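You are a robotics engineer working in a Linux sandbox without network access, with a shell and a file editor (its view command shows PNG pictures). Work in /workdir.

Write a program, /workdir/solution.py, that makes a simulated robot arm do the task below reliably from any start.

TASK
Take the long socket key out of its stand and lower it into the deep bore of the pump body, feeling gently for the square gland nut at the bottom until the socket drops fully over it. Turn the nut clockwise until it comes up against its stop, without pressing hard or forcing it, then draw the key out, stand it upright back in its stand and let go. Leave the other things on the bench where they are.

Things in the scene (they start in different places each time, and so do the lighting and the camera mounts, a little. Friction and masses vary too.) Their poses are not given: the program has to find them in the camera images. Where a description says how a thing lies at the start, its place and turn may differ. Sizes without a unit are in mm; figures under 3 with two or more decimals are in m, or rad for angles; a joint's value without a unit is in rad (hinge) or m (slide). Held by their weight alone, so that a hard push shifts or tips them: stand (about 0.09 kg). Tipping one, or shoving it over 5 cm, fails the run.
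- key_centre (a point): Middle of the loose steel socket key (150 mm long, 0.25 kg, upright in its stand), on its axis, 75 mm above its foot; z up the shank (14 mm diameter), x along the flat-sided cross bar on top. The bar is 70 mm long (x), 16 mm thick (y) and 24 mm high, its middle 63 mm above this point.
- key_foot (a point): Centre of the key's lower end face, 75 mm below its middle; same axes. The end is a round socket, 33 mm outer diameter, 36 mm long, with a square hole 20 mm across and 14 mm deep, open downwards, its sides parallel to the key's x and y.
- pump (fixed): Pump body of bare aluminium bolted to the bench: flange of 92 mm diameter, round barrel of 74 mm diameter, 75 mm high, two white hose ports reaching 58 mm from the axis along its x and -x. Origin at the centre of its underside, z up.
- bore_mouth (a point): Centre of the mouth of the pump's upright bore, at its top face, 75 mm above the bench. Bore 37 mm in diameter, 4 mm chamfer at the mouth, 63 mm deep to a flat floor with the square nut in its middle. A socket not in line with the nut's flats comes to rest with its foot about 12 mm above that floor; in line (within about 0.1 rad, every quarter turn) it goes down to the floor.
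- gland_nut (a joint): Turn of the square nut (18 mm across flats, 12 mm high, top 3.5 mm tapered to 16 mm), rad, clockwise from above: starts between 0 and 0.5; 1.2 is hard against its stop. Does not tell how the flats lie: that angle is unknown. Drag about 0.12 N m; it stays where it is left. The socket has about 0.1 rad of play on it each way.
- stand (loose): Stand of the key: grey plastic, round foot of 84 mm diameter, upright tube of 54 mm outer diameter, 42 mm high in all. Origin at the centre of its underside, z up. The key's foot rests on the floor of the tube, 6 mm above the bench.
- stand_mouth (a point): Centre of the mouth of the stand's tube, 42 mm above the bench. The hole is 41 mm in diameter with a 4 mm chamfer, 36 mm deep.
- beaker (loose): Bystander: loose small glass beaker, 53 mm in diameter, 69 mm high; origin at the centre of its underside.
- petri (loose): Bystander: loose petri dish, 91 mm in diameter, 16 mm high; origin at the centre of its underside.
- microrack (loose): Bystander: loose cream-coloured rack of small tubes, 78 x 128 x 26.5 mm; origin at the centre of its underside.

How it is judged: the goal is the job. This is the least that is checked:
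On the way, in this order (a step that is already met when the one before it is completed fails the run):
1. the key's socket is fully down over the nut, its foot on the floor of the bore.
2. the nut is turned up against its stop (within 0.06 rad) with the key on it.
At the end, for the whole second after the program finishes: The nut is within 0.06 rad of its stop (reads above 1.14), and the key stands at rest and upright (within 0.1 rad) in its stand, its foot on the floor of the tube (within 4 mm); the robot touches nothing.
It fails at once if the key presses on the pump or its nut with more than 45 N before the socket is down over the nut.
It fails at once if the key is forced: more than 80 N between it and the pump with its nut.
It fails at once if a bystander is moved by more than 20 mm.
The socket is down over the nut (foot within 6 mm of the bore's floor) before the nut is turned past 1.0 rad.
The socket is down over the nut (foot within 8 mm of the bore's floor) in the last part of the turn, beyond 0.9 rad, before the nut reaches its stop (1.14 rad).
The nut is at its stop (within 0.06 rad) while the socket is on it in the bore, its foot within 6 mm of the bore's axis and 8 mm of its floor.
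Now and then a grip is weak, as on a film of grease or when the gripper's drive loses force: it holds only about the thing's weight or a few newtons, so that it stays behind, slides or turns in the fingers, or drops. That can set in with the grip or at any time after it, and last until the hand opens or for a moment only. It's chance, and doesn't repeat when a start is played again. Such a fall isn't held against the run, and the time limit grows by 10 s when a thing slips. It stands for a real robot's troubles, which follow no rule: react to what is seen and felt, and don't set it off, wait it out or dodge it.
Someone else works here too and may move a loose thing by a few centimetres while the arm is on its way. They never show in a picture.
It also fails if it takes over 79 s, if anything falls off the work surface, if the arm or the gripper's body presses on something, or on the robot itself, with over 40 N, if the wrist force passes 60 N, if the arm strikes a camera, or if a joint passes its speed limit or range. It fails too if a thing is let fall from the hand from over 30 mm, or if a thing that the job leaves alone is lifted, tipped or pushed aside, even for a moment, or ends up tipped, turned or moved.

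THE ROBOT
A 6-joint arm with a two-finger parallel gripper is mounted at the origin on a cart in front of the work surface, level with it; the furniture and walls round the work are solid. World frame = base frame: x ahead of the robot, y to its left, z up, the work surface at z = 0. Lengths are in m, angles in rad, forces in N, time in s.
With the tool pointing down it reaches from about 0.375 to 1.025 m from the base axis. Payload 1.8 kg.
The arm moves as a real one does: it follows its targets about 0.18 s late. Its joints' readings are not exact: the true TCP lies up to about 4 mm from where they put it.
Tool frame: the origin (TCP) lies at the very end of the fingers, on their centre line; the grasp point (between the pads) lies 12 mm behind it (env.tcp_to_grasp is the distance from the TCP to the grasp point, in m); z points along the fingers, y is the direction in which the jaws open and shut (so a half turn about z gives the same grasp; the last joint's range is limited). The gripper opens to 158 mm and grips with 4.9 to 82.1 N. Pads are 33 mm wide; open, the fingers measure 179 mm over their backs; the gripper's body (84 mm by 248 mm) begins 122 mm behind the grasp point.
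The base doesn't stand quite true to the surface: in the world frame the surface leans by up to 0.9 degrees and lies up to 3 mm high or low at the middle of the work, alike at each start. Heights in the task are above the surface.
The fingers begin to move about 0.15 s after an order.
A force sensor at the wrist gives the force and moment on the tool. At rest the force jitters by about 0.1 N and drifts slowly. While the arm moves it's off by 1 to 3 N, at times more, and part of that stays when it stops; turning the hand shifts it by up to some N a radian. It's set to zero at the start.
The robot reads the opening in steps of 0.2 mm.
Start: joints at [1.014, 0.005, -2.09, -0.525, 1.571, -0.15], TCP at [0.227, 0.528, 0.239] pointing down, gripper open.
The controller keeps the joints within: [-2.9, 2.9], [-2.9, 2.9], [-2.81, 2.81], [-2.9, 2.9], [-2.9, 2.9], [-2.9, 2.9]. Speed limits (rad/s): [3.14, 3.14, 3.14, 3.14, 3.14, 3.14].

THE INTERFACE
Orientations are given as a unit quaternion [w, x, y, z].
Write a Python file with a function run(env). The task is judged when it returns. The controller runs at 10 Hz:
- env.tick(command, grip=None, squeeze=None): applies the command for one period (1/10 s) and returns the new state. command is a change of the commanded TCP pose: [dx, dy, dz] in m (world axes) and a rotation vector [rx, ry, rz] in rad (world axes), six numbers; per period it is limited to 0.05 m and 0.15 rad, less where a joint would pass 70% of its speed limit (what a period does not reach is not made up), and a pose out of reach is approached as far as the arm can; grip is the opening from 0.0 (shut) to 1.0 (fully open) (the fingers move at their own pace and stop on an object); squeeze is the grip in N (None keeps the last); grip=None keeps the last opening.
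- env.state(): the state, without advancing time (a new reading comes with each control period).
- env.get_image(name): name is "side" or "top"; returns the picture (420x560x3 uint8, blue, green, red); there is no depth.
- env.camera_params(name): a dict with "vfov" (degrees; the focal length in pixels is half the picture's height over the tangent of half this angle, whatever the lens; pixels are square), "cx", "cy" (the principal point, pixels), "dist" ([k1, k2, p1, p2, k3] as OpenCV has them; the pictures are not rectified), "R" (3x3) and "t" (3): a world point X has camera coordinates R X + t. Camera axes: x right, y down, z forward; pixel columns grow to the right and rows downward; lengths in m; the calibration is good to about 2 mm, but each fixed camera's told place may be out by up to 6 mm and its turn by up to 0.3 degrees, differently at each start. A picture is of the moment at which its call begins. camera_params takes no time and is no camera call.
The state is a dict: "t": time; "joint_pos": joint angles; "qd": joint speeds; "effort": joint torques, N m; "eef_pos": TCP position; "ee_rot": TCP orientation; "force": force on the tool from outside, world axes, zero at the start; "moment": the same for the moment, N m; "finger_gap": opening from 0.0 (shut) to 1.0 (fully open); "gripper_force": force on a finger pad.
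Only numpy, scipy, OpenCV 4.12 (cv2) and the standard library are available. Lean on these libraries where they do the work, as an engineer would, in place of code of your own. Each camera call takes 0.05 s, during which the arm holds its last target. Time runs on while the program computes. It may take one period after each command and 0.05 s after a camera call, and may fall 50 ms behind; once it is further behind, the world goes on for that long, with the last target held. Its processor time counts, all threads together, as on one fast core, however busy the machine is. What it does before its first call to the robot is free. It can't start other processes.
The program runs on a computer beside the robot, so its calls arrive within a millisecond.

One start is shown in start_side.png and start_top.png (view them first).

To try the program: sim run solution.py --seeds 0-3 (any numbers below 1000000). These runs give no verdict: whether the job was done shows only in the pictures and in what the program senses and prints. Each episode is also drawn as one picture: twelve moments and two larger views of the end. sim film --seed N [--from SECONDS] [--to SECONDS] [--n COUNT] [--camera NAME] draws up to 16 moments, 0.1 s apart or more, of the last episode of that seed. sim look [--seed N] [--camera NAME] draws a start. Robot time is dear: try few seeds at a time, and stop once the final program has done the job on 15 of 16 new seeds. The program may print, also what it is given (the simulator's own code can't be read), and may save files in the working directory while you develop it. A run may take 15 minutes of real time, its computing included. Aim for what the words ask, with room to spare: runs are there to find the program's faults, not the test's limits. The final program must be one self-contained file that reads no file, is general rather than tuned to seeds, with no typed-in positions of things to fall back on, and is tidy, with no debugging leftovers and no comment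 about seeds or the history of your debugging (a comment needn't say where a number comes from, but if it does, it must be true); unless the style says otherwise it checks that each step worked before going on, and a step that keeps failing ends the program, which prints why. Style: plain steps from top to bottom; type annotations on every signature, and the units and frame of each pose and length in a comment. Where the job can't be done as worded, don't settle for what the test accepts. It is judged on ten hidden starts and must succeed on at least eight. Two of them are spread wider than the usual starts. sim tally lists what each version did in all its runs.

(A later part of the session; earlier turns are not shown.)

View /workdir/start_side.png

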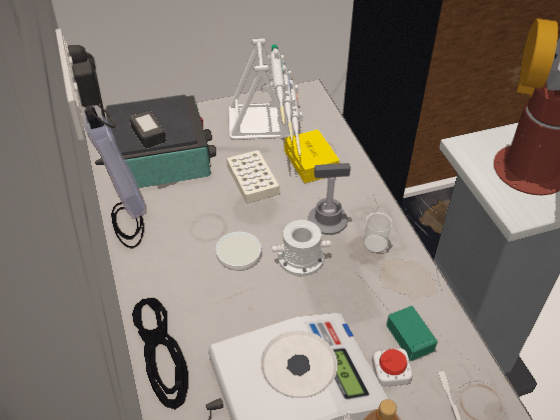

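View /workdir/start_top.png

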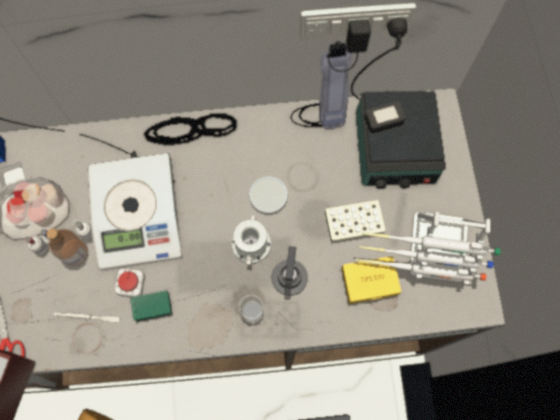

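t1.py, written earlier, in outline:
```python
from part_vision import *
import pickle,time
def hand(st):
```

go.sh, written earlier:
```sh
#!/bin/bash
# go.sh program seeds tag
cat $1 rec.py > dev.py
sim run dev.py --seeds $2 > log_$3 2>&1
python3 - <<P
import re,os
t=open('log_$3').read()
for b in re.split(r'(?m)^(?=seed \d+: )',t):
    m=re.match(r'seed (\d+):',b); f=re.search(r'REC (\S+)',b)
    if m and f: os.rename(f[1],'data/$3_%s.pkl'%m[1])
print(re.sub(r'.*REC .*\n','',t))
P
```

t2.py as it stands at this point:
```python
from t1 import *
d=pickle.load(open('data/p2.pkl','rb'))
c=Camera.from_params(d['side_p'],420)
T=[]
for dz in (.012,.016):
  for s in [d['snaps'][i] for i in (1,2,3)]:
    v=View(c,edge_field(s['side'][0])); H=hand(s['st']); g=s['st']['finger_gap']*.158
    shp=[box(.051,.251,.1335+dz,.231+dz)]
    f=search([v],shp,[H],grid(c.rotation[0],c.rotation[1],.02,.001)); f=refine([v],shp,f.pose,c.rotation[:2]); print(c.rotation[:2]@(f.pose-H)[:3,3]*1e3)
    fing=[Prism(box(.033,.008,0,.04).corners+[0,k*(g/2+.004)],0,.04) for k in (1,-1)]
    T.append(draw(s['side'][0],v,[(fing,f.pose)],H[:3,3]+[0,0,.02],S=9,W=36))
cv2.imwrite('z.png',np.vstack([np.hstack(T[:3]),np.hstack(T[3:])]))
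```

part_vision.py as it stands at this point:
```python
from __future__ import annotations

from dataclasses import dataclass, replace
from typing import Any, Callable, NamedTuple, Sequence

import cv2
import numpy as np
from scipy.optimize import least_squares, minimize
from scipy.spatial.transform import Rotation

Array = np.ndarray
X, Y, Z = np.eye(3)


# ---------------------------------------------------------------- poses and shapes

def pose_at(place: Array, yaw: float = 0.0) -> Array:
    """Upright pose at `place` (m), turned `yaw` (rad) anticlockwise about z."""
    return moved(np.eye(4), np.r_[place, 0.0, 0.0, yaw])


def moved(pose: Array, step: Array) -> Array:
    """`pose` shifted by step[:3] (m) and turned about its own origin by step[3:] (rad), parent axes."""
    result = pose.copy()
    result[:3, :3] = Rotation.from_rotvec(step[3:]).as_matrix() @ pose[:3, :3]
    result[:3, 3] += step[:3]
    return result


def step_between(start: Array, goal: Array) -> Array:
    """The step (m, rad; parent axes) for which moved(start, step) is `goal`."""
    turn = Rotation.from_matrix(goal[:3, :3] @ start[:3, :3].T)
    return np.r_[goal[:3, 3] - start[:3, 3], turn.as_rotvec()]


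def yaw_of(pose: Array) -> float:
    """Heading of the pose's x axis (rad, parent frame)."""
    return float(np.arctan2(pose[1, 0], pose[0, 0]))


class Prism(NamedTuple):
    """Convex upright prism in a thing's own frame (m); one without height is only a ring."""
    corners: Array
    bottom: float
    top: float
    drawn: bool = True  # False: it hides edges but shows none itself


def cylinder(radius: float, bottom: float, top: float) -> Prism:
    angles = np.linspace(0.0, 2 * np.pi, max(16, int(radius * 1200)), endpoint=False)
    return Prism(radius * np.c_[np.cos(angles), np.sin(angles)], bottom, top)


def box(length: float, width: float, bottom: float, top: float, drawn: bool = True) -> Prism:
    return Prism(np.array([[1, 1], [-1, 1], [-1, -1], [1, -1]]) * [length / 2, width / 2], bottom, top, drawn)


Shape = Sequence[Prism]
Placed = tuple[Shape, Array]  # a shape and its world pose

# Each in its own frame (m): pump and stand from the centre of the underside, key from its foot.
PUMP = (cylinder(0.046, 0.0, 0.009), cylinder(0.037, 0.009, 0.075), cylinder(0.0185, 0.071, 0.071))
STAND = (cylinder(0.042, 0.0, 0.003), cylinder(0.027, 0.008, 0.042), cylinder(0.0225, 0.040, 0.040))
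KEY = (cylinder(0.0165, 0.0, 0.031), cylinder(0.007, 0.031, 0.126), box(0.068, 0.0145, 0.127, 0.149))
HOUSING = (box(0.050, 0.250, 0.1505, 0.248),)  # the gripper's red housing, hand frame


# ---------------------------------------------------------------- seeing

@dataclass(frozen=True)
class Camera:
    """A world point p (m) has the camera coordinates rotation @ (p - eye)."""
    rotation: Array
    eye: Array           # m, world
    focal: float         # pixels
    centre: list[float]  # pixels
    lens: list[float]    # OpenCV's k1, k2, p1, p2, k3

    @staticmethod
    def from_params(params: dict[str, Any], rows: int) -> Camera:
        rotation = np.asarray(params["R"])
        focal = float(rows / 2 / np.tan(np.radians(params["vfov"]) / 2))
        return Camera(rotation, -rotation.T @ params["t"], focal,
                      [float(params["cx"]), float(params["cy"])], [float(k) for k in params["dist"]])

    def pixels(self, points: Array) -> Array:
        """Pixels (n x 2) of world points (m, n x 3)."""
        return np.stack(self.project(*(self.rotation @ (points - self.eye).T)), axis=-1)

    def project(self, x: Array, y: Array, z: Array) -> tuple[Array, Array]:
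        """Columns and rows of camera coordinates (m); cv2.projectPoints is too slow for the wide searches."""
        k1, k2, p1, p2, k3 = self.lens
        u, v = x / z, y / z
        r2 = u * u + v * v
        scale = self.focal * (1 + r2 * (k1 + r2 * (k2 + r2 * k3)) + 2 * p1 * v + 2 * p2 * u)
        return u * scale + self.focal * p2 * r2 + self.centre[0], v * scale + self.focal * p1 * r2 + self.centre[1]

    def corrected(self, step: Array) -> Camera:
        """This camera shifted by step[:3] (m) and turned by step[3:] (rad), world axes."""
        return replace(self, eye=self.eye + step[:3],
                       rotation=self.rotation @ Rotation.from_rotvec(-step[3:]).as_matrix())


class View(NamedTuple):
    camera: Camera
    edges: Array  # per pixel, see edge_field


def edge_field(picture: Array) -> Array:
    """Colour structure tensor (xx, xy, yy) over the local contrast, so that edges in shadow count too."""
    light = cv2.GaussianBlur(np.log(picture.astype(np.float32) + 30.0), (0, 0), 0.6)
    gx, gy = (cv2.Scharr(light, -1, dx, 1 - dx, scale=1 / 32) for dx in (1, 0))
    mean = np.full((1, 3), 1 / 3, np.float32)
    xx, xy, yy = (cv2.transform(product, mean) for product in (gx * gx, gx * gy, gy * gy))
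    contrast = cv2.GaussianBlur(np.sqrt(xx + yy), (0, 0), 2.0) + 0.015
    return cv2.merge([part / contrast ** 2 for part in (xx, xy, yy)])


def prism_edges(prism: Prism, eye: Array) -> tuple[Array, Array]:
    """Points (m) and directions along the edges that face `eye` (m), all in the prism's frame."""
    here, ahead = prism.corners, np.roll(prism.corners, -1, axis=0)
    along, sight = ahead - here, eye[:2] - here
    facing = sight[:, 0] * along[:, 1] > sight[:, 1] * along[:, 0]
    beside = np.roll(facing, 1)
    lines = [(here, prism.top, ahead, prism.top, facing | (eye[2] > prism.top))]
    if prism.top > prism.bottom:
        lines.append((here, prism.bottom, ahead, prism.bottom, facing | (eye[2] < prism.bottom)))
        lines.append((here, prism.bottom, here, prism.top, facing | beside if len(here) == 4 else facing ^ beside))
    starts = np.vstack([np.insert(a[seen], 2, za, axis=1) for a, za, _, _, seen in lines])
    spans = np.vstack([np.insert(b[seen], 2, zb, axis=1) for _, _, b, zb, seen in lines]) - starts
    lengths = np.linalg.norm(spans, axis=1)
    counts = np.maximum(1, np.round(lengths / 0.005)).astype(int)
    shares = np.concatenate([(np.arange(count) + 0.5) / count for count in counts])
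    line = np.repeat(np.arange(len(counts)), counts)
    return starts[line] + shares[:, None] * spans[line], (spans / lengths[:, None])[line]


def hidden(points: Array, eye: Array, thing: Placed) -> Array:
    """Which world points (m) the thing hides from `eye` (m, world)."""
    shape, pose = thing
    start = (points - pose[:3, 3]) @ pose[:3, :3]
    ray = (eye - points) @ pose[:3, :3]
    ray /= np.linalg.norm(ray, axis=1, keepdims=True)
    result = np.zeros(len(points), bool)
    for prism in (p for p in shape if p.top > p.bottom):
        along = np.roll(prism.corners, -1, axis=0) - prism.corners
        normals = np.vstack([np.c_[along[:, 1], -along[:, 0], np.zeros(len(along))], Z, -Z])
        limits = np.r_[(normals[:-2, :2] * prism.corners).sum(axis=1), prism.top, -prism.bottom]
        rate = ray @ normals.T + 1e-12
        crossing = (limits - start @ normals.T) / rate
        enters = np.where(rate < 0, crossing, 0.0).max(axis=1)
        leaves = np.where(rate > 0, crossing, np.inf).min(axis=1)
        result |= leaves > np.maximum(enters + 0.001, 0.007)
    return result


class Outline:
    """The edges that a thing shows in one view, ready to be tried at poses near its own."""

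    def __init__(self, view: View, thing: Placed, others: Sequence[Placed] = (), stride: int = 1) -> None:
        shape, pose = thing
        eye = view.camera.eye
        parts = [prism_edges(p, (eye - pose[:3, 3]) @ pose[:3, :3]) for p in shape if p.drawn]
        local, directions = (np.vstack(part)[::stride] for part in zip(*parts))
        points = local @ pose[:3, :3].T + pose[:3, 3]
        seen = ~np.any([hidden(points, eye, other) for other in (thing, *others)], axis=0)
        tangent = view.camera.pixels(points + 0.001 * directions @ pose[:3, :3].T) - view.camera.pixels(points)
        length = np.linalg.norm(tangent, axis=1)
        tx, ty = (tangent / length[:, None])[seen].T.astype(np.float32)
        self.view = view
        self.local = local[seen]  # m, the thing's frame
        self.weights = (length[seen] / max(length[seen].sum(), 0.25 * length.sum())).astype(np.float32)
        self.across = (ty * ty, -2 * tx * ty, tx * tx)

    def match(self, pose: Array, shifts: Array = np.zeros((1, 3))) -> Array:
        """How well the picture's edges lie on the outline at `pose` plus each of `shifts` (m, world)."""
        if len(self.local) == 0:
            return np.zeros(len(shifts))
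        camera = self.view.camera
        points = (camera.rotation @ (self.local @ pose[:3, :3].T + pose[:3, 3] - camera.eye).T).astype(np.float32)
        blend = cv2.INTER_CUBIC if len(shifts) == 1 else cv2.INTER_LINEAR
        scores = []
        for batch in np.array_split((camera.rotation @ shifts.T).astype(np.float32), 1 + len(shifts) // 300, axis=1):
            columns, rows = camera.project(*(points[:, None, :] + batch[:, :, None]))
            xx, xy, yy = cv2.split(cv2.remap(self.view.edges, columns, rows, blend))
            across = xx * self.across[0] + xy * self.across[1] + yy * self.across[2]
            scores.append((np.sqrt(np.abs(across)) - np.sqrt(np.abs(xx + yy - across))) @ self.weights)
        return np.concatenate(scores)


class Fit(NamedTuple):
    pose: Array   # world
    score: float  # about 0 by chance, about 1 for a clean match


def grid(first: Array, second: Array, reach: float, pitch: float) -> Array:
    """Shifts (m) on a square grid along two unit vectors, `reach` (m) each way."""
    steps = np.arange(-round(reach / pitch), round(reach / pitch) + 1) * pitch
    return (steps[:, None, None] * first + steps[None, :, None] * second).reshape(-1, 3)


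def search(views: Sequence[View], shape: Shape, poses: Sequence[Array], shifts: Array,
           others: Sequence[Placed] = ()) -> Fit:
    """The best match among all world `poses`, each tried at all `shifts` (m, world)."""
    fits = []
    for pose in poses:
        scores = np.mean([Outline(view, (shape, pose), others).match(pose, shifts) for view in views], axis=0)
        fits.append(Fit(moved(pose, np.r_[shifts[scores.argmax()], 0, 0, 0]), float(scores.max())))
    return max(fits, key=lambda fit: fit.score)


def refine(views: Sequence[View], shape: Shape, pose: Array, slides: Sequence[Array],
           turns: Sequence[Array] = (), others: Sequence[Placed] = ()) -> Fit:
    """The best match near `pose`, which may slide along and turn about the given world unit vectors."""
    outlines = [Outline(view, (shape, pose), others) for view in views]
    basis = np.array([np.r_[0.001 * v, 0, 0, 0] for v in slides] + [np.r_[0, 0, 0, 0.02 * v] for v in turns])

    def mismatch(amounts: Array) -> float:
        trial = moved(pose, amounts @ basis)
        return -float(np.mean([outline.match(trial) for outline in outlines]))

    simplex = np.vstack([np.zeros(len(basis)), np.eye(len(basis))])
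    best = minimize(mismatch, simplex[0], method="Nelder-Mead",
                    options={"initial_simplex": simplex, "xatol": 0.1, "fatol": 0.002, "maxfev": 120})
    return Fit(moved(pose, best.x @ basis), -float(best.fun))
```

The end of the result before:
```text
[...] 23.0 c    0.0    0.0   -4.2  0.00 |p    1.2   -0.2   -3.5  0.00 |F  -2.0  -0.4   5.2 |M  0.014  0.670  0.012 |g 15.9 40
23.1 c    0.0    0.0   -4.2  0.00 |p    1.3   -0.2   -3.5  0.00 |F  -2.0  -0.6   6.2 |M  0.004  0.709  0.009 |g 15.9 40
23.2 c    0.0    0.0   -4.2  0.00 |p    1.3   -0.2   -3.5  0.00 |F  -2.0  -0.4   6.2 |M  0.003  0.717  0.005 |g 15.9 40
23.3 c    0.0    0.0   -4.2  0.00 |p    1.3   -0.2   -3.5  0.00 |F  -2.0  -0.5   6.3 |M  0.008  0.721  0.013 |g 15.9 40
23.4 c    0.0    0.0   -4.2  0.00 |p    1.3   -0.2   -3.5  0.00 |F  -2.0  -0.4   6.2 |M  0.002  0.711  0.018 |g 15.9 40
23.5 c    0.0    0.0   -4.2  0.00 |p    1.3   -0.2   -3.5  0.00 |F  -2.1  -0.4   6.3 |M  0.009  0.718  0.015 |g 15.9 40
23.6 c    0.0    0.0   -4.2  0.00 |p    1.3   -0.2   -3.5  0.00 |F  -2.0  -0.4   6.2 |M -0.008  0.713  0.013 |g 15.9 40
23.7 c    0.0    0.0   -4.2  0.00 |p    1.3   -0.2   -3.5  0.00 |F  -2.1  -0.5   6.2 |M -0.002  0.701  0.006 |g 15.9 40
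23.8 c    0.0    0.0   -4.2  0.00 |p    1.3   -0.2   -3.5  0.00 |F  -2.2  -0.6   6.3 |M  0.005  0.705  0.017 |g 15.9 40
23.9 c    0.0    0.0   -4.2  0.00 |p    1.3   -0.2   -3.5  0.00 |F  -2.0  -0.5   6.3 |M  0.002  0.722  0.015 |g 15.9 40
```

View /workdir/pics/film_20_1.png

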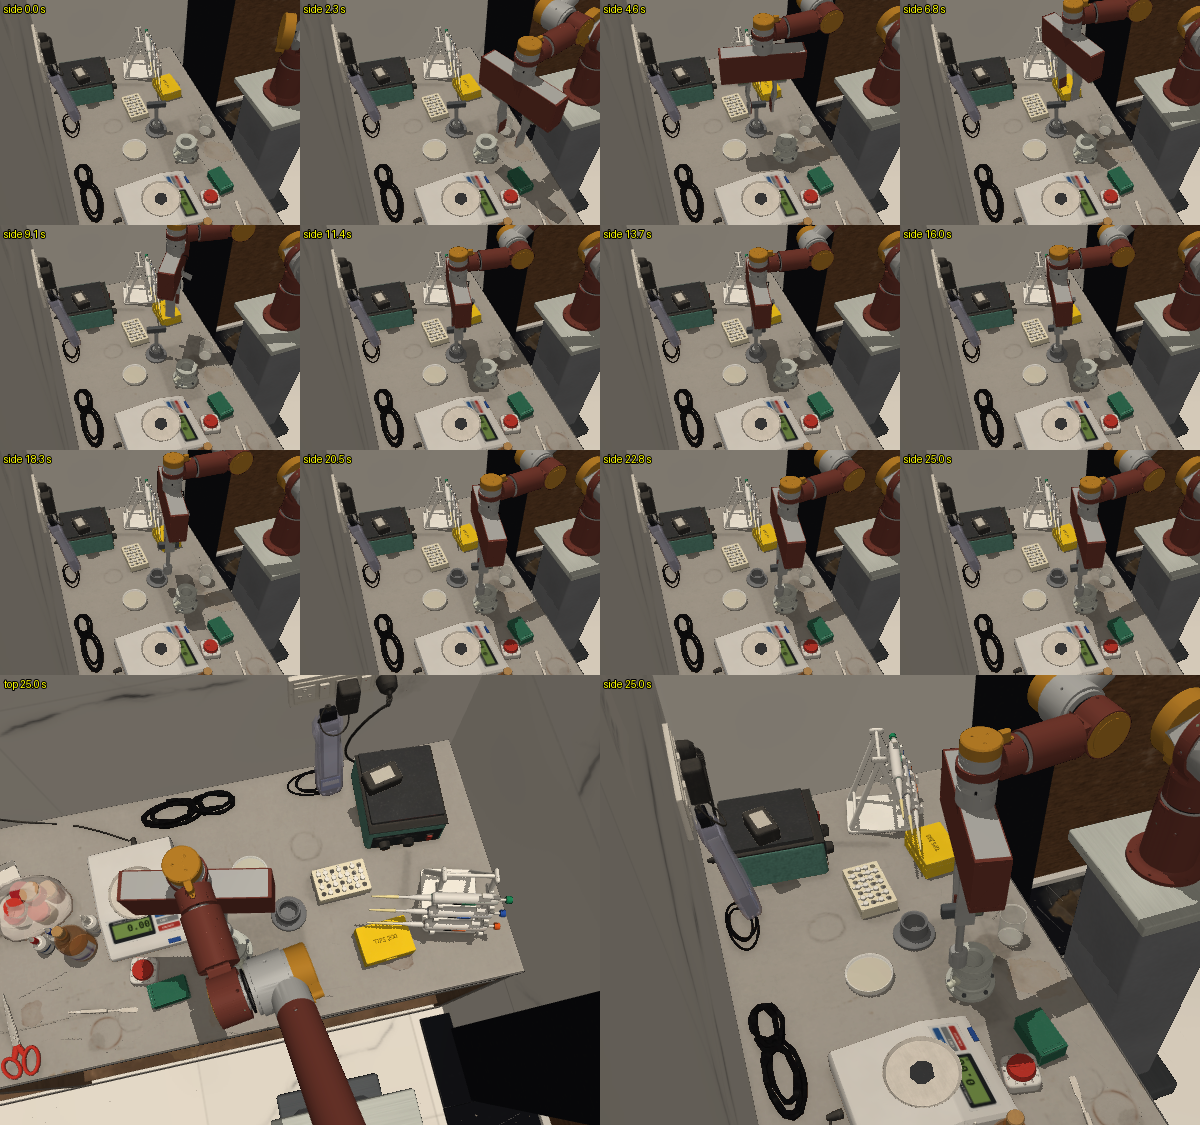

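```bash
cd /workdir; cat > t6.py <<'E'
from t1 import *
S=[]
d=pickle.load(open('data/p2.pkl','rb')); cams={n:Camera.from_params(d[n+'_p'],420) for n in ('side','top')}
for s in d['snaps'][1:]:
    for n in cams: S.append((0,n,s['st'],View(cams[n],edge_field(s[n][0]))))
for r in (1,2):
    d=pickle.load(open('data/p3_%d.pkl'%r,'rb')); cams={n:Camera.from_params(d['p'][n],420) for n in ('side','top')}
    for n,st,im in d['imgs'][2:]: S.append((r,n,st,View(cams[n],edge_field(im))))
def sh(v,shp,H,reach=.02,oth=()):
    c=v.camera; f=search([v],shp,[H],grid(c.rotation[0],c.rotation[1],reach,.001),oth); f=refine([v],shp,f.pose,c.rotation[:2],others=oth); return f.score,c.rotation[:2]@(f.pose-H)[:3,3]*1e3,f.pose
def ev(tag,shp,pr=False):
    R=[(r,n,yaw_of(hand(st)),*sh(v,shp,hand(st))) for r,n,st,v in S]
    out=tag
    for n in ('side','top'):
        out+=' | %s %.3f'%(n,np.mean([x[3] for x in R if x[1]==n]))
        for r in range(3):
            a=np.array([x[4] for x in R if x[:2]==(r,n)]); out+=' %s±%s'%(a.mean(0).round(1),a.std(0).round(1))
    print(out); return R
for L in (.048,.05,.051): ev('L%g'%L,[box(L,.25,.1505,.248)])
for W in (.246,.248,.252,.254): ev('W%g'%W,[box(.05,W,.1505,.248)])
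for b in (.147,.153): ev('b%g'%b,[box(.05,.25,b,.248)])
R=ev('',HOUSING)
for (r,n,st,v),x in zip(S,R):
    H=hand(st); g=st['finger_gap']*.158; o=''
    if n=='side' and g>.03:
        fing=[Prism(box(.033,.0105,0,.04).corners+[0,k*(g/2+.00525)],0,.043) for k in (1,-1)]
        a=sh(v,fing,x[5],.005,[(HOUSING,x[5])]); o='fingers %.2f %s'%(a[0],a[1].round(1))
    print(r,n,H[:3,3].round(3),'%.2f %.2f'%(x[2],x[3]),x[4].round(1),o)
E
OMP_NUM_THREADS=1 python3 t6.py
```

```text
L0.048 | side 1.051 [1.8 2.8]±[0.9 0.5] [-0.1 -3.6]±[0.8 0.9] [-4.9  6. ]±[1.1 1.7] | top 0.806 [ 0.7 -3.8]±[0.5 0.7] [-3.8  6.2]±[0.8 1.7] [-0.3 -4. ]±[0.2 1.4]
L0.05 | side 1.050 [2.1 2.4]±[0.8 0.4] [ 0.3 -4.9]±[0.6 1.2] [-4.6  5.6]±[0.8 1.5] | top 0.755 [ 0.7 -4.5]±[0.8 1. ] [-3.9  4.4]±[0.5 2.6] [-0.4 -4.6]±[0.3 1.8]
L0.051 | side 1.015 [2.3 2.3]±[0.8 0.4] [ 0.5 -5.1]±[0.4 1.2] [-4.4  5.6]±[0.6 1.5] | top 0.762 [ 0.2 -5.3]±[0.9 0.9] [-3.9  4.1]±[0.6 2.2] [-0.4 -5.3]±[0.6 2. ]
W0.246 | side 1.074 [2.1 2.8]±[0.3 0.3] [ 0.3 -3.9]±[0.4 0.8] [-4.7  6.9]±[0.6 1.3] | top 0.772 [ 0.9 -4.7]±[0.8 0.8] [-3.7  4.3]±[0.3 2.1] [ 1.3 -4.3]±[1.1 0.9]
W0.248 | side 1.077 [2.  2.6]±[0.4 0.3] [ 0.3 -4.3]±[0.4 1. ] [-4.7  6.3]±[0.5 1.6] | top 0.777 [ 0.8 -4.5]±[0.8 0.8] [-3.8  4.1]±[0.4 1.9] [ 0.1 -4.7]±[0.6 1.1]
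W0.252 | side 1.018 [2.2 2.1]±[1.5 0.6] [-0.2 -5.3]±[1.1 1.3] [-4.5  5. ]±[1.3 1.7] | top 0.720 [-0.2 -4.3]±[1.4 1.1] [-4.2  4.4]±[1.5 2.6] [ 0.2 -4.4]±[2.4 1.8]
W0.254 | side 0.994 [1.9 1.4]±[2.3 0.9] [ 0.1 -5.8]±[1.4 2. ] [-5.1  4. ]±[1.7 1.6] | top 0.696 [-0.1 -3.1]±[2.3 2.8] [-1.7  4.6]±[3.  2.6] [-0.3 -4.3]±[2.9 1.8]
b0.147 | side 0.956 [2.4 2.4]±[0.8 0.2] [ 0.3 -6.5]±[0.6 1.2] [-4.5  3.8]±[0.8 1.1] | top 0.730 [ 0.6 -5.2]±[0.9 1. ] [-3.9  4. ]±[0.6 2.6] [-0.4 -5.1]±[0.5 1.8]
b0.153 | side 1.060 [2.  3.2]±[1.  0.5] [ 0.2 -2.8]±[0.6 0.3] [-4.8  6.9]±[0.7 1.7] | top 0.773 [ 0.6 -4. ]±[0.9 0.8] [-3.9  5.7]±[0.5 2.1] [-0.3 -4.3]±[0.4 1.6]
 | side 1.050 [2.1 2.4]±[0.8 0.4] [ 0.3 -4.9]±[0.6 1.2] [-4.6  5.6]±[0.8 1.5] | top 0.755 [ 0.7 -4.5]±[0.8 1. ] [-3.9  4.4]±[0.5 2.6] [-0.4 -4.6]±[0.3 1.8]
0 side [0.454 0.256 0.257] 0.00 1.15 [0.9 1.7] fingers 0.62 [ 0.7 -1.3]
0 top [0.454 0.256 0.257] 0.00 0.81 [-0.1 -5.1] 
0 side [0.498 0.038 0.207] 0.00 1.25 [2.1 2.7] fingers 0.68 [-1.  -1.5]
0 top [0.498 0.038 0.207] 0.00 0.80 [ 0.5 -5.3] 
0 side [0.498 0.038 0.207] 1.20 1.15 [3.5 2.8] fingers 0.90 [-1.8 -0.6]
0 top [0.498 0.038 0.207] 1.20 0.61 [ 2.4 -3.2] 
0 side [0.498 0.038 0.135] 0.15 1.28 [2.  2.6] fingers 0.54 [-0.  -1.6]
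0 top [0.498 0.038 0.135] 0.15 0.79 [ 0.1 -4.1] 
0 side [0.498 0.038 0.135] 0.15 1.30 [2.  2.6] 
0 top [0.498 0.038 0.135] 0.15 0.80 [ 0.1 -4.1] 
0 side [0.498 0.038 0.231] 0.15 1.19 [1.8 2.5] 
0 top [0.498 0.038 0.231] 0.15 0.82 [ 0.1 -3.1] 
0 side [0.5   0.17  0.232] 0.15 1.15 [1.6 2.1] 
0 top [0.5   0.17  0.232] 0.15 0.81 [ 0.6 -6.2] 
0 side [0.5   0.17  0.232] 1.20 1.13 [3.2 2.5] 
0 top [0.5   0.17  0.232] 1.20 0.65 [ 1.6 -4.6] 
1 side [0.553 0.256 0.227] 0.30 1.20 [-0.6 -3.3] fingers 0.67 [-0.8 -1.6]
1 top [0.554 0.256 0.227] 0.30 0.74 [-4.8  3.5] 
1 side [0.62  0.099 0.21 ] 1.50 1.08 [ 0.6 -4.1] fingers 0.65 [-0.1 -1.9]
1 top [0.62  0.099 0.21 ] 1.50 0.55 [-3.9 11.5] 
1 side [ 0.501 -0.     0.21 ] -0.80 0.88 [ 1.6 -5.3] fingers 0.69 [-1.3  0.1]
1 top [ 0.501 -0.     0.21 ] -0.80 0.75 [-3.3  5.2] 
1 side [0.592 0.026 0.206] -0.21 0.93 [ 0.3 -6.2] fingers 0.79 [ 0.5 -0.7]
1 top [0.592 0.026 0.206] -0.21 0.75 [-3.9  3.4] 
1 side [0.593 0.026 0.124] -0.21 0.92 [ 0.2 -6.1] fingers 0.77 [-0. -5.]
1 top [0.593 0.026 0.124] -0.21 0.71 [-4.1  2.9] 
1 side [0.593 0.026 0.124] -0.21 0.98 [ 0.2 -6.3] 
1 top [0.593 0.026 0.124] -0.21 0.72 [-4.5  2.9] 
1 side [0.592 0.026 0.216] -0.21 0.99 [ 0.4 -6.2] 
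1 top [0.593 0.026 0.216] -0.21 0.76 [-4.2  3.3] 
1 side [0.529 0.171 0.215] -0.21 1.14 [ 0.  -3.2] 
1 top [0.529 0.171 0.215] -0.21 0.79 [-3.8  3.4] 
1 side [0.557 0.171 0.203] -0.21 1.16 [-0.1 -3.8] 
1 top [0.557 0.171 0.203] -0.21 0.80 [-2.9  3.2] 
2 side [0.553 0.256 0.227] 0.30 1.19 [-5.2  5.9] fingers 0.53 [-1.2 -0.5]
2 top [0.553 0.256 0.227] 0.30 0.68 [-1.  -5.2] 
2 side [0.62  0.099 0.21 ] 1.50 1.12 [-3.9  6. ] fingers 0.68 [-1.  1.]
2 top [0.62 0.1  0.21] 1.50 0.61 [-0.8  0.1] 
2 side [ 0.501 -0.     0.21 ] -0.80 0.82 [-3.1  4.8] fingers 0.60 [-3.   2.3]
2 top [ 0.501 -0.     0.21 ] -0.80 0.85 [ 0.2 -5.4] 
2 side [0.462 0.11  0.206] -0.33 0.95 [-5.3  4.6] fingers 0.69 [-0.3  1.6]
2 top [0.462 0.11  0.206] -0.33 0.84 [-0.2 -5.2] 
2 side [0.463 0.111 0.124] -0.33 0.95 [-5.3  7.5] fingers 0.37 [-0.4 -1.1]
2 top [0.463 0.111 0.124] -0.33 0.81 [-0.3 -4.8] 
2 side [0.463 0.111 0.124] -0.33 0.98 [-5.5  7.5] 
2 top [0.463 0.111 0.124] -0.33 0.83 [-0.3 -5. ] 
2 side [0.462 0.11  0.216] -0.33 0.95 [-5.   6.9] 
2 top [0.462 0.11  0.216] -0.33 0.84 [-0.2 -5.1] 
2 side [0.621 0.006 0.215] -0.33 0.68 [-3.9  3.3] 
2 top [0.621 0.006 0.215] -0.33 0.76 [-0.4 -6.5] 
2 side [0.649 0.005 0.203] -0.33 0.77 [-4.1  3.7] 
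2 top [0.649 0.006 0.203] -0.33 0.75 [-0.2 -4.7]
```

```bash
cd /workdir; cat > t7.py <<'E'
exec(open('t6.py').read().split('def ev')[0])
S=[s for s in S if s[1]=='side' and yaw_of(hand(s[2]))>-.1 or s[1]=='top' and abs(yaw_of(hand(s[2])))<1]
P=[sh(v,[box(.049,.247,.153,.248)],hand(st))[2] for r,n,st,v in S]
def mk(p): return [box(p[0],p[1],p[2],.248)]
def sc(p,n):
    return np.mean([refine([s[3]],mk(p),H,s[3].camera.rotation[:2]).score for s,H in zip(S,P) if s[1]==n])
p0=np.array([.049,.247,.153])
for i,vals in enumerate(((.047,.048,.049,.05,.051),(.24,.242,.244,.246,.248,.25),(.15,.151,.152,.153,.154,.155,.156))):
    for x in vals:
        p=p0.copy(); p[i]=x; print(p,'%.3f %.3f'%(sc(p,'side'),sc(p,'top')))
d=pickle.load(open('data/p3_1.pkl','rb')); T=[]
for n,st,im in d['imgs'][2:4]:
    v=View(Camera.from_params(d['p'][n],420),edge_field(im)); H=sh(v,mk(p0),hand(st))[2]
    T.append(draw(im,v,[(mk(p0),H)],H[:3,3]+[0,0,.2],S=5,W=100))
cv2.imwrite('z.png',np.hstack(T))
E
OMP_NUM_THREADS=1 python3 t7.py
```

View /workdir/z.png

```text
[0.047 0.247 0.153] 1.124 0.899
[0.048 0.247 0.153] 1.189 0.892
[0.049 0.247 0.153] 1.228 0.865
[0.05  0.247 0.153] 1.234 0.830
[0.051 0.247 0.153] 1.213 0.826
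[0.049 0.24  0.153] 1.076 0.825
[0.049 0.242 0.153] 1.128 0.858
[0.049 0.244 0.153] 1.169 0.857
[0.049 0.246 0.153] 1.205 0.859
[0.049 0.248 0.153] 1.235 0.863
[0.049 0.25  0.153] 1.197 0.835
[0.049 0.247 0.15 ] 1.234 0.833
[0.049 0.247 0.151] 1.260 0.844
[0.049 0.247 0.152] 1.258 0.855
[0.049 0.247 0.153] 1.228 0.865
[0.049 0.247 0.154] 1.170 0.875
[0.049 0.247 0.155] 1.091 0.883
[0.049 0.247 0.156] 1.003 0.890
```

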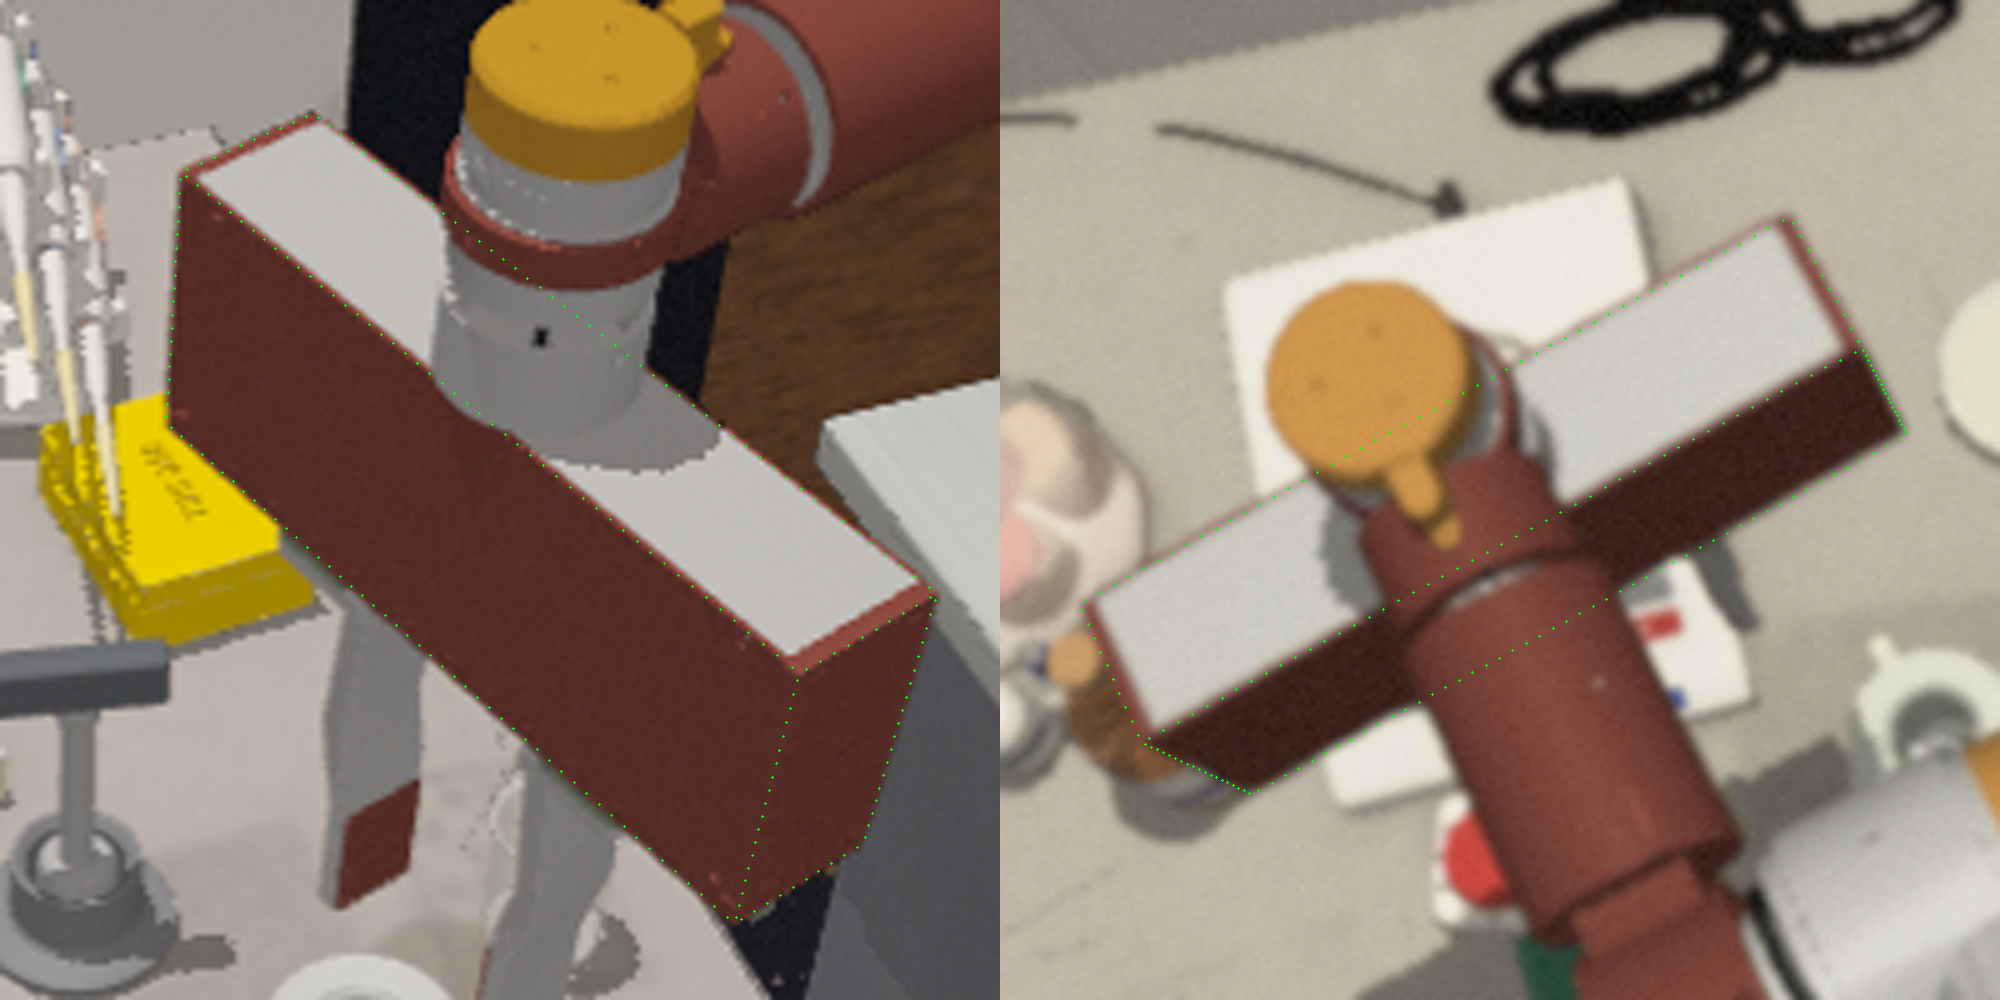

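```bash
cd /workdir; python3 - <<'E'
s=open('part_vision.py').read()
s=s.replace("HOUSING = (box(0.050, 0.250, 0.1505, 0.248),)  # the gripper's red housing, hand frame","HOUSING = (box(0.049, 0.248, 0.151, 0.247), box(0.047, 0.238, 0.247, 0.247))  # of the gripper, hand frame")
open('part_vision.py','w').write(s)
E
cat > part_main.py <<'E'


class Sighting(NamedTuple):
    """Where one camera sees a point."""
    camera: int
    pixel: Array


def sighting(index: int, view: View, shape: Shape, pose: Array, height: float) -> Sighting | None:
    """Pixel of the point `height` (m) up the axis of a thing expected near the world `pose`."""
    sideways = view.camera.rotation[:2]
    rough = search([view], shape, [pose], grid(*sideways, 0.02, 0.0015))
    fit = refine([view], shape, rough.pose, sideways)
    if fit.score < 0.4:
        return None
    return Sighting(index, view.camera.pixels((fit.pose @ [0, 0, height, 1])[None, :3])[0])


def adjust(cameras: Sequence[Camera], marks: Sequence[tuple[Array, Sighting]],
           things: Sequence[tuple[Array, float, Sequence[Sighting]]]) -> tuple[list[Camera], list[Array]]:
    """Bundle adjustment: the cameras' true mounts and the things' world poses, as the arm measures them.

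    marks: known world points (m) with a sighting each.
    things: rough world pose on the bench, height (m) of the sighted point, and its sightings.
    """
    def unpack(values: Array) -> tuple[list[Camera], Array]:
        steps = values[:12].reshape(2, 6) * np.repeat([0.003, 0.003], 3)
        places = values[12:].reshape(-1, 3) * 0.004 + [pose[:3, 3] for pose, _, _ in things]
        return [camera.corrected(step) for camera, step in zip(cameras, steps)], places

    def residuals(values: Array) -> Array:
        trial, places = unpack(values)
        pairs = [*marks, *((place + height * Z, seen) for place, (_, height, sightings) in zip(places, things)
                           for seen in sightings)]
        misses = [(trial[seen.camera].pixels(point[None])[0] - seen.pixel) / 0.4 for point, seen in pairs]
        return np.r_[np.ravel(misses), values[:12], places[:, 2] / 0.005, np.diff(places[:, 2]) / 0.002]

    cameras, places = unpack(least_squares(residuals, np.zeros(12 + 3 * len(things)), loss="soft_l1", f_scale=2).x)
    return cameras, [pose_at(place) for place in places]


# ---------------------------------------------------------------- the robot

CAMERAS = ("side", "top")
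PERIOD = 0.1            # s
FULL_OPENING = 0.158    # m
OPENING = 0.08          # m
SQUEEZE = 70.0          # N
BAR = 0.016             # m, thickness
GRASP_HEIGHT = 0.116    # m, TCP above the key's foot
HOVER = 0.215           # m, world z of the empty hand's TCP above the things
CARRY = 0.100           # m, key's foot above the bench
BORE_MOUTH, BORE_FLOOR, NUT_TOP = 0.075, 0.012, 0.024   # m above the bench
TUBE_MOUTH, TUBE_FLOOR = 0.042, 0.006                   # m above the bench


class Setback(Exception):
    """A step did not work; the text says why."""


class Robot:
    def __init__(self, env: Any) -> None:
        self.env = env
        self.state = env.state()
        self.target = self.hand
        self.held: Array | None = None  # pose of the key in the hand frame
        self.zero = np.zeros(6)
        self.cameras = [Camera.from_params(env.camera_params(name), 420) for name in CAMERAS]

    @property
    def hand(self) -> Array:
        pose = pose_at(self.state["eef_pos"])
        pose[:3, :3] = Rotation.from_quat(np.roll(self.state["ee_rot"], -1)).as_matrix() * [1, -1, -1]
        return pose

    @property
    def key(self) -> Array:
        return self.hand @ self.held

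    @property
    def gap(self) -> float:
        return self.state["finger_gap"] * FULL_OPENING

    @property
    def wrench(self) -> Array:
        return np.r_[self.state["force"], self.state["moment"]] - self.zero

    def body(self) -> Placed:
        finger = box(0.033, 0.0105, 0.0, 0.151)
        fingers = [finger._replace(corners=finger.corners + [0, side * (self.gap + 0.0105) / 2]) for side in (1, -1)]
        return (*HOUSING, *fingers), self.hand

    def send(self, target: Array, opening: float | None = None) -> None:
        grip = None if opening is None else opening / FULL_OPENING
        self.state = self.env.tick(step_between(self.target, target), grip=grip, squeeze=SQUEEZE)
        self.target = target
        if self.held is not None and abs(self.gap - BAR) > 0.0015:
            raise Setback("the key slipped in the fingers")

    def wait(self, seconds: float, opening: float | None = None) -> None:
        for _ in range(round(seconds / PERIOD)):
            self.send(self.target, opening)

    def tare(self) -> None:
        readings = []
        for _ in range(3):
            self.wait(PERIOD)
            readings.append(self.wrench)
        self.zero = self.zero + np.mean(readings, axis=0)

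    def move(self, goal: Array, speed: float = 0.25, settle: float = 0.4, opening: float | None = None) -> None:
        start, step = self.target, step_between(self.target, goal)
        seconds = max(np.linalg.norm(step[:3]) / speed, np.linalg.norm(step[3:]) / 0.9,
                      2.5 * np.sqrt(np.linalg.norm(step[:3])), PERIOD)
        before = self.wrench[:3]
        for share in np.linspace(0, 1, int(np.ceil(seconds / PERIOD)) + 1)[1:]:
            self.send(moved(start, step * share ** 2 * (3 - 2 * share)), opening)
            if np.linalg.norm(self.wrench[:3] - before) > 12.0:
                self.send(self.hand)
                raise Setback("the hand met something on its way")
        self.wait(settle)

    def move_key(self, goal: Array, settle: float = 0.4) -> None:
        self.move(goal @ np.linalg.inv(self.held), settle=settle)

    def comply(self, rise: float, turn: float = 0.0) -> None:
        push = self.wrench[:2]
        give = 0.0006 * push * max(0.0, 1 - 1.5 / (np.linalg.norm(push) + 1e-9))
        key = moved(self.target @ self.held, PERIOD * np.r_[give, rise, 0.0, 0.0, turn])
        self.send(key @ np.linalg.inv(self.held))

    def press(self, force: float, turn: float = 0.0, speed: float = 0.007) -> None:
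        push = self.wrench[2]
        self.comply(-speed if push < min(2.5, force / 2) else 0.0004 * (push - force), turn)

    def look(self, index: int) -> View:
        pictures = [self.env.get_image(CAMERAS[index]) for _ in range(2)]
        return View(self.cameras[index], edge_field(cv2.addWeighted(pictures[0], 0.5, pictures[1], 0.5, 0, dtype=cv2.CV_32F)))

    def open_view_yaw(self, place: Array) -> float:
        to_eye = self.cameras[0].eye - place
        return float(np.arctan2(to_eye[1], to_eye[0])) - 0.8


@dataclass
class Scene:
    pump: Array
    stand: Array


def dbg(robot, *a):
    print('%.1f' % robot.state['t'], *[np.round(x, 4) if isinstance(x, (float, np.ndarray, np.floating)) else x for x in a])


def survey(robot: Robot) -> Scene:
    views = [robot.look(index) for index in range(2)]
    things = []
    for name, shape, height in (("pump", PUMP, 0.05), ("stand", STAND, 0.02)):
        for pose in candidates(views, shape, 3):
            sightings = [sighting(index, view, shape, pose, height) for index, view in enumerate(views)]
            if all(sightings):
                things.append((pose, height, sightings))
                break
        else:
            raise Setback(f"the {name} is not to be seen")
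    marks = []
    for place, yaw in (([0.55, 0.25, 0.2], 0.45), ([0.55, 0.02, 0.2], 0.3)):
        robot.move(pose_at(np.array(place), yaw), settle=0.6, opening=OPENING)
        robot.target = robot.hand
        for index in range(2):
            seen = sighting(index, robot.look(index), HOUSING, robot.hand, 0.2)
            if seen:
                marks.append(((robot.hand @ [0, 0, 0.2, 1])[:3], seen))
    robot.cameras, (pump, stand) = adjust(robot.cameras, marks, things)
    dbg(robot, 'survey', len(marks), pump[:3, 3], stand[:3, 3])
    return Scene(pump, stand)


def find_stand(robot: Robot, scene: Scene, view: View, others: Sequence[Placed]) -> float:
    fit = fit_flat([view], STAND, scene.stand, 0.07, [robot.body(), (PUMP, scene.pump), *others])
    shift = np.linalg.norm(fit.pose[:3, 3] - scene.stand[:3, 3])
    dbg(robot, 'stand', fit.score, (fit.pose - scene.stand)[:2, 3] * 1e3)
    scene.stand = fit.pose
    return shift


def check_hold(robot: Robot, scene: Scene) -> None:
    view = robot.look(0)
    hand, key = robot.hand, robot.key
    along, jaw, up = hand[:3, :3].T
    others = [robot.body(), (PUMP, scene.pump), (STAND, scene.stand)]
    bar = pose_at(0.138 * Z)
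    poses = [moved(key @ bar, np.r_[0, 0, 0, pitch * jaw]) @ np.linalg.inv(bar) for pitch in np.arange(-0.2, 0.21, 0.04)]
    rough = search([view], KEY, poses, grid(along, up, 0.02, 0.002), others)
    fit = refine([view], KEY, rough.pose, [along, up], [jaw], others)
    held = np.linalg.inv(hand) @ fit.pose
    dbg(robot, 'hold', fit.score, step_between(robot.held, held) * 1e3, 'near', refine([view], KEY, key, [along, up], [jaw], others).score)
    return held


def take_key(robot: Robot, scene: Scene) -> None:
    robot.move(pose_at(scene.stand[:3, 3] + HOVER * Z, robot.open_view_yaw(scene.stand[:3, 3])))
    view = robot.look(0)
    find_stand(robot, scene, view, [])
    key = fit_upright_key([view], scene.stand[:3, 3] + TUBE_FLOOR * Z, 0.006, [robot.body(), (STAND, scene.stand), (PUMP, scene.pump)])
    dbg(robot, 'key', key.score, (key.pose - scene.stand)[:2, 3] * 1e3, yaw_of(key.pose))
    robot.move(key.pose @ pose_at(0.18 * Z), settle=0.0)
    robot.move(key.pose @ pose_at(GRASP_HEIGHT * Z), settle=0.3)
    find_stand(robot, scene, robot.look(0), [(KEY, key.pose)])
    robot.wait(0.7, opening=0.0)
    robot.held = pose_at((key.pose[2, 3] - robot.hand[2, 3]) * Z)
    robot.tare()


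def lift(robot: Robot, bench: float, mouth: float) -> None:
    speed = 0.0
    while (robot.target @ robot.held)[2, 3] < bench + mouth:
        speed = min(speed + 0.004, 0.06)
        robot.comply(speed)
    key = robot.target @ robot.held
    robot.move_key(pose_at(np.r_[key[:2, 3], bench + CARRY], yaw_of(key)), settle=0.3)


def lower(robot: Robot, bench: float, mouth: float, rest: float) -> None:
    robot.tare()
    touching = 0
    for _ in range(150):
        height = (robot.target @ robot.held)[2, 3] - bench
        careful = -0.006 < height - mouth < 0.005 or height < rest + 0.006
        robot.press(7.0, speed=0.008 if careful else 0.025)
        touching = touching + 1 if robot.wrench[2] > 4.0 else 0
        if robot.key[2, 3] - bench < rest + 0.004 and touching >= 1:
            return
        if touching > 25:
            break
    raise Setback("the key does not go in")


def feel_for_nut(robot: Robot, scene: Scene) -> None:
    floor = scene.pump[2, 3] + BORE_FLOOR
    for _ in range(150):
        pressing = robot.wrench[2] > 4.0
        if pressing and robot.key[2, 3] < floor + 0.004:
            return
        robot.press(7.0, turn=0.3 * pressing * (abs(robot.wrench[5]) < 0.25))
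    raise Setback("no nut")


def turn_nut(robot: Robot) -> None:
    start = yaw_of(robot.hand)
    for _ in range(200):
        robot.press(3.0, turn=-0.3 if start - yaw_of(robot.hand) < 0.55 else -0.12, speed=0.001)
        if robot.wrench[5] > 0.3:
            break
    dbg(robot, 'stop', start - yaw_of(robot.hand), robot.wrench)
    for _ in range(3):
        robot.press(3.0, speed=0.001)
    for _ in range(3):
        robot.press(3.0, turn=0.25, speed=0.001)


def run(env: Any) -> None:
    robot = Robot(env)
    scene = survey(robot)
    take_key(robot, scene)
    bench = scene.stand[2, 3]
    lift(robot, bench, TUBE_MOUTH)
    check_hold(robot, scene)
    pump = scene.pump[:3, 3]
    goal = pose_at(pump + CARRY * Z, robot.open_view_yaw(pump))
    robot.move_key(goal)
    check_hold(robot, scene)
    lower(robot, pump[2], BORE_MOUTH, NUT_TOP)
    dbg(robot, 'on nut', (robot.key[:3, 3] - pump) * 1e3)
    feel_for_nut(robot, scene)
    dbg(robot, 'seated', (robot.key[:3, 3] - pump) * 1e3, yaw_of(robot.hand))
    check_hold(robot, scene)
    turn_nut(robot)
    dbg(robot, 'turned', (robot.key[:3, 3] - pump) * 1e3, yaw_of(robot.hand))
    lift(robot, pump[2], BORE_MOUTH)
    check_hold(robot, scene)
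    stand = scene.stand[:3, 3]
    robot.move_key(pose_at(stand + CARRY * Z, robot.open_view_yaw(stand)))
    check_hold(robot, scene)
    find_stand(robot, scene, robot.look(0), [(KEY, robot.key)])
    stand = scene.stand[:3, 3]
    robot.move_key(pose_at(stand + CARRY * Z, robot.open_view_yaw(stand)), settle=0)
    lower(robot, stand[2], TUBE_MOUTH, TUBE_FLOOR)
    dbg(robot, 'in stand', (robot.key[:3, 3] - stand) * 1e3)
    find_stand(robot, scene, robot.look(0), [(KEY, robot.key)])
    robot.held = None
    robot.wait(0.5, opening=OPENING)
    robot.move(moved(robot.target, np.r_[0, 0, 0.1, 0, 0, 0]))
    view = robot.look(0)
    find_stand(robot, scene, view, [])
    key = fit_upright_key([view], scene.stand[:3, 3] + TUBE_FLOOR * Z, 0.006, [robot.body(), (STAND, scene.stand), (PUMP, scene.pump)])
    dbg(robot, 'key', key.score, (key.pose - scene.stand)[:2, 3] * 1e3, yaw_of(key.pose))
E
(cat part_vision.py part_find.py part_main.py; echo 'np.set_printoptions(precision=3,suppress=True,linewidth=200)') > draft.py; ./go.sh draft.py 0-2 a
```

```text
seed 0: ran (44.04 s, 0.14 s of it while the program computed)
  peaks (forces smoothed over 0.04 s; joint_speed as a share of its limit): {'wrist_N': 13.8, 'joint_speed': 0.33}
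  printed:
    4.8 survey 4 [0.494 0.163 0.001] [ 0.492  0.031 -0.001]
    6.1 stand 0.7658 [0.608 0.533]
    6.1 key 0.7611 [-0.745 -2.375] 0.1726
    7.7 stand 0.7758 [ 0.191 -0.31 ]
    11.0 hold 0.6461 [-0.411  0.    -1.288 -0.     5.17  -0.   ] near 0.6443
    12.5 hold 0.5992 [-0.67  -0.    -2.04   0.     3.388 -0.   ] near 0.5986
    17.3 on nut [ 0.278 -0.31  24.093]
    22.5 seated [-0.722 -0.487 12.336] 1.0963
    22.5 hold 0.7349 [14.622  0.    16.727 -0.    12.691 -0.   ] near 0.7602
    30.4 stop 1.2925 [-2.111 -1.523  7.492 -0.351  0.993  0.33 ]
    31.0 turned [-1.684 -0.652 12.31 ] -0.1891
    33.5 hold 0.6832 [ 0.445 -0.    -1.141  0.     0.632  0.   ] near 0.7197
    35.0 hold 0.6358 [ 0.046  0.    -1.926  0.    -1.853  0.   ] near 0.6356
    35.0 stand 0.7857 [-0.609 -0.344]
    40.8 in stand [ 0.63  -0.548  5.998]
    40.8 stand 0.7279 [0.234 0.183]
    42.6 stand 0.7319 [0.231 0.35 ]
    42.6 key 0.7473 [ 1.125 -0.362] 0.3452
seed 1: ran (42.76 s, 0.06 s of it while the program computed)
  peaks (forces smoothed over 0.04 s; joint_speed as a share of its limit): {'wrist_N': 13.97, 'joint_speed': 0.35}
  printed:
    4.8 survey 4 [0.533 0.171 0.001] [ 0.595  0.029 -0.001]
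    6.0 stand 0.8283 [ 0.186 -0.286]
    6.0 key 0.9324 [ 0.073 -1.872] -0.221
    7.9 stand 0.8269 [0.002 0.425]
    11.2 hold 0.9967 [-0.574  0.    -1.008  0.     6.683  0.   ] near 0.9967
    12.7 hold 0.9069 [-0.982  0.    -0.875 -0.    11.641 -0.   ] near 0.9069
    17.8 on nut [ 1.21  -0.172 24.194]
    22.8 seated [ 0.462 -0.141 12.745] 1.2096
    22.8 hold 0.7451 [  3.797  -0.     -6.965   0.    -62.312  -0.   ] near 0.7518
    29.2 stop 1.1123 [-0.253 -0.094 -1.422 -0.182  0.164  0.308]
    29.8 turned [-0.394 -1.11  13.068] 0.1056
    32.3 hold 0.9999 [-1.109  0.    -0.569  0.    11.58  -0.   ] near 0.9999
    33.8 hold 0.985 [-1.605  0.    -0.924  0.    11.275 -0.   ] near 0.985
    33.8 stand 0.912 [-0.171  0.013]
    39.6 in stand [ 0.576 -0.708  6.072]
    39.6 stand 0.8459 [-0.123 -1.731]
    41.4 stand 0.7939 [0.055 0.441]
    41.4 key 0.8866 [0.888 0.077] 0.4107
seed 2: ran (39.88 s, 0.17 s of it while the program computed)
  peaks (forces smoothed over 0.04 s; joint_speed as a share of its limit): {'wrist_N': 17.48, 'joint_speed': 0.4}
  printed:
    4.8 survey 4 [ 0.614  0.002 -0.002] [ 0.453  0.107 -0.003]
    6.4 stand 0.7387 [0.688 0.292]
    6.4 key 0.7498 [-1.851 -2.618] -0.3329
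    8.2 stand 0.77 [ 0.261 -0.065]
    11.5 hold 0.7023 [0.791 0.    1.297 0.    6.502 0.   ] near 0.707
    13.1 hold 0.7462 [-1.159  0.     2.548 -0.    23.298 -0.   ] near 0.7513
    20.0 on nut [ 0.24  -1.375  9.337]
    20.0 seated [ 0.24  -1.375  9.337] 0.4418
    20.0 hold 0.6759 [-2.709  0.     2.31   0.    37.675 -0.   ] near 0.7067
    26.0 stop 1.0662 [-1.04   3.277 -1.683  1.242  0.413  0.322]
    26.6 turned [-2.469 -2.118  9.867] -0.6141
    29.2 hold 0.7236 [ 1.038 -0.     1.848  0.    -1.604  0.   ] near 0.7238
    30.8 hold 0.7276 [-2.947  0.     1.834 -0.    32.095 -0.   ] near 0.7405
    30.8 stand 0.8217 [-0.62   0.001]
    36.6 in stand [ 0.822 -0.503  6.084]
    36.6 stand 0.7514 [-0.121 -0.18 ]
    38.4 stand 0.7827 [0.077 0.142]
    38.4 key 0.8026 [ 1.117 -1.324] 0.2198
seed 0 drawn, picture: /workdir/pics/film_23_0.png
seed 1 drawn, picture: /workdir/pics/film_23_1.png
seed 2 drawn, picture: /workdir/pics/film_23_2.png
3 run
```

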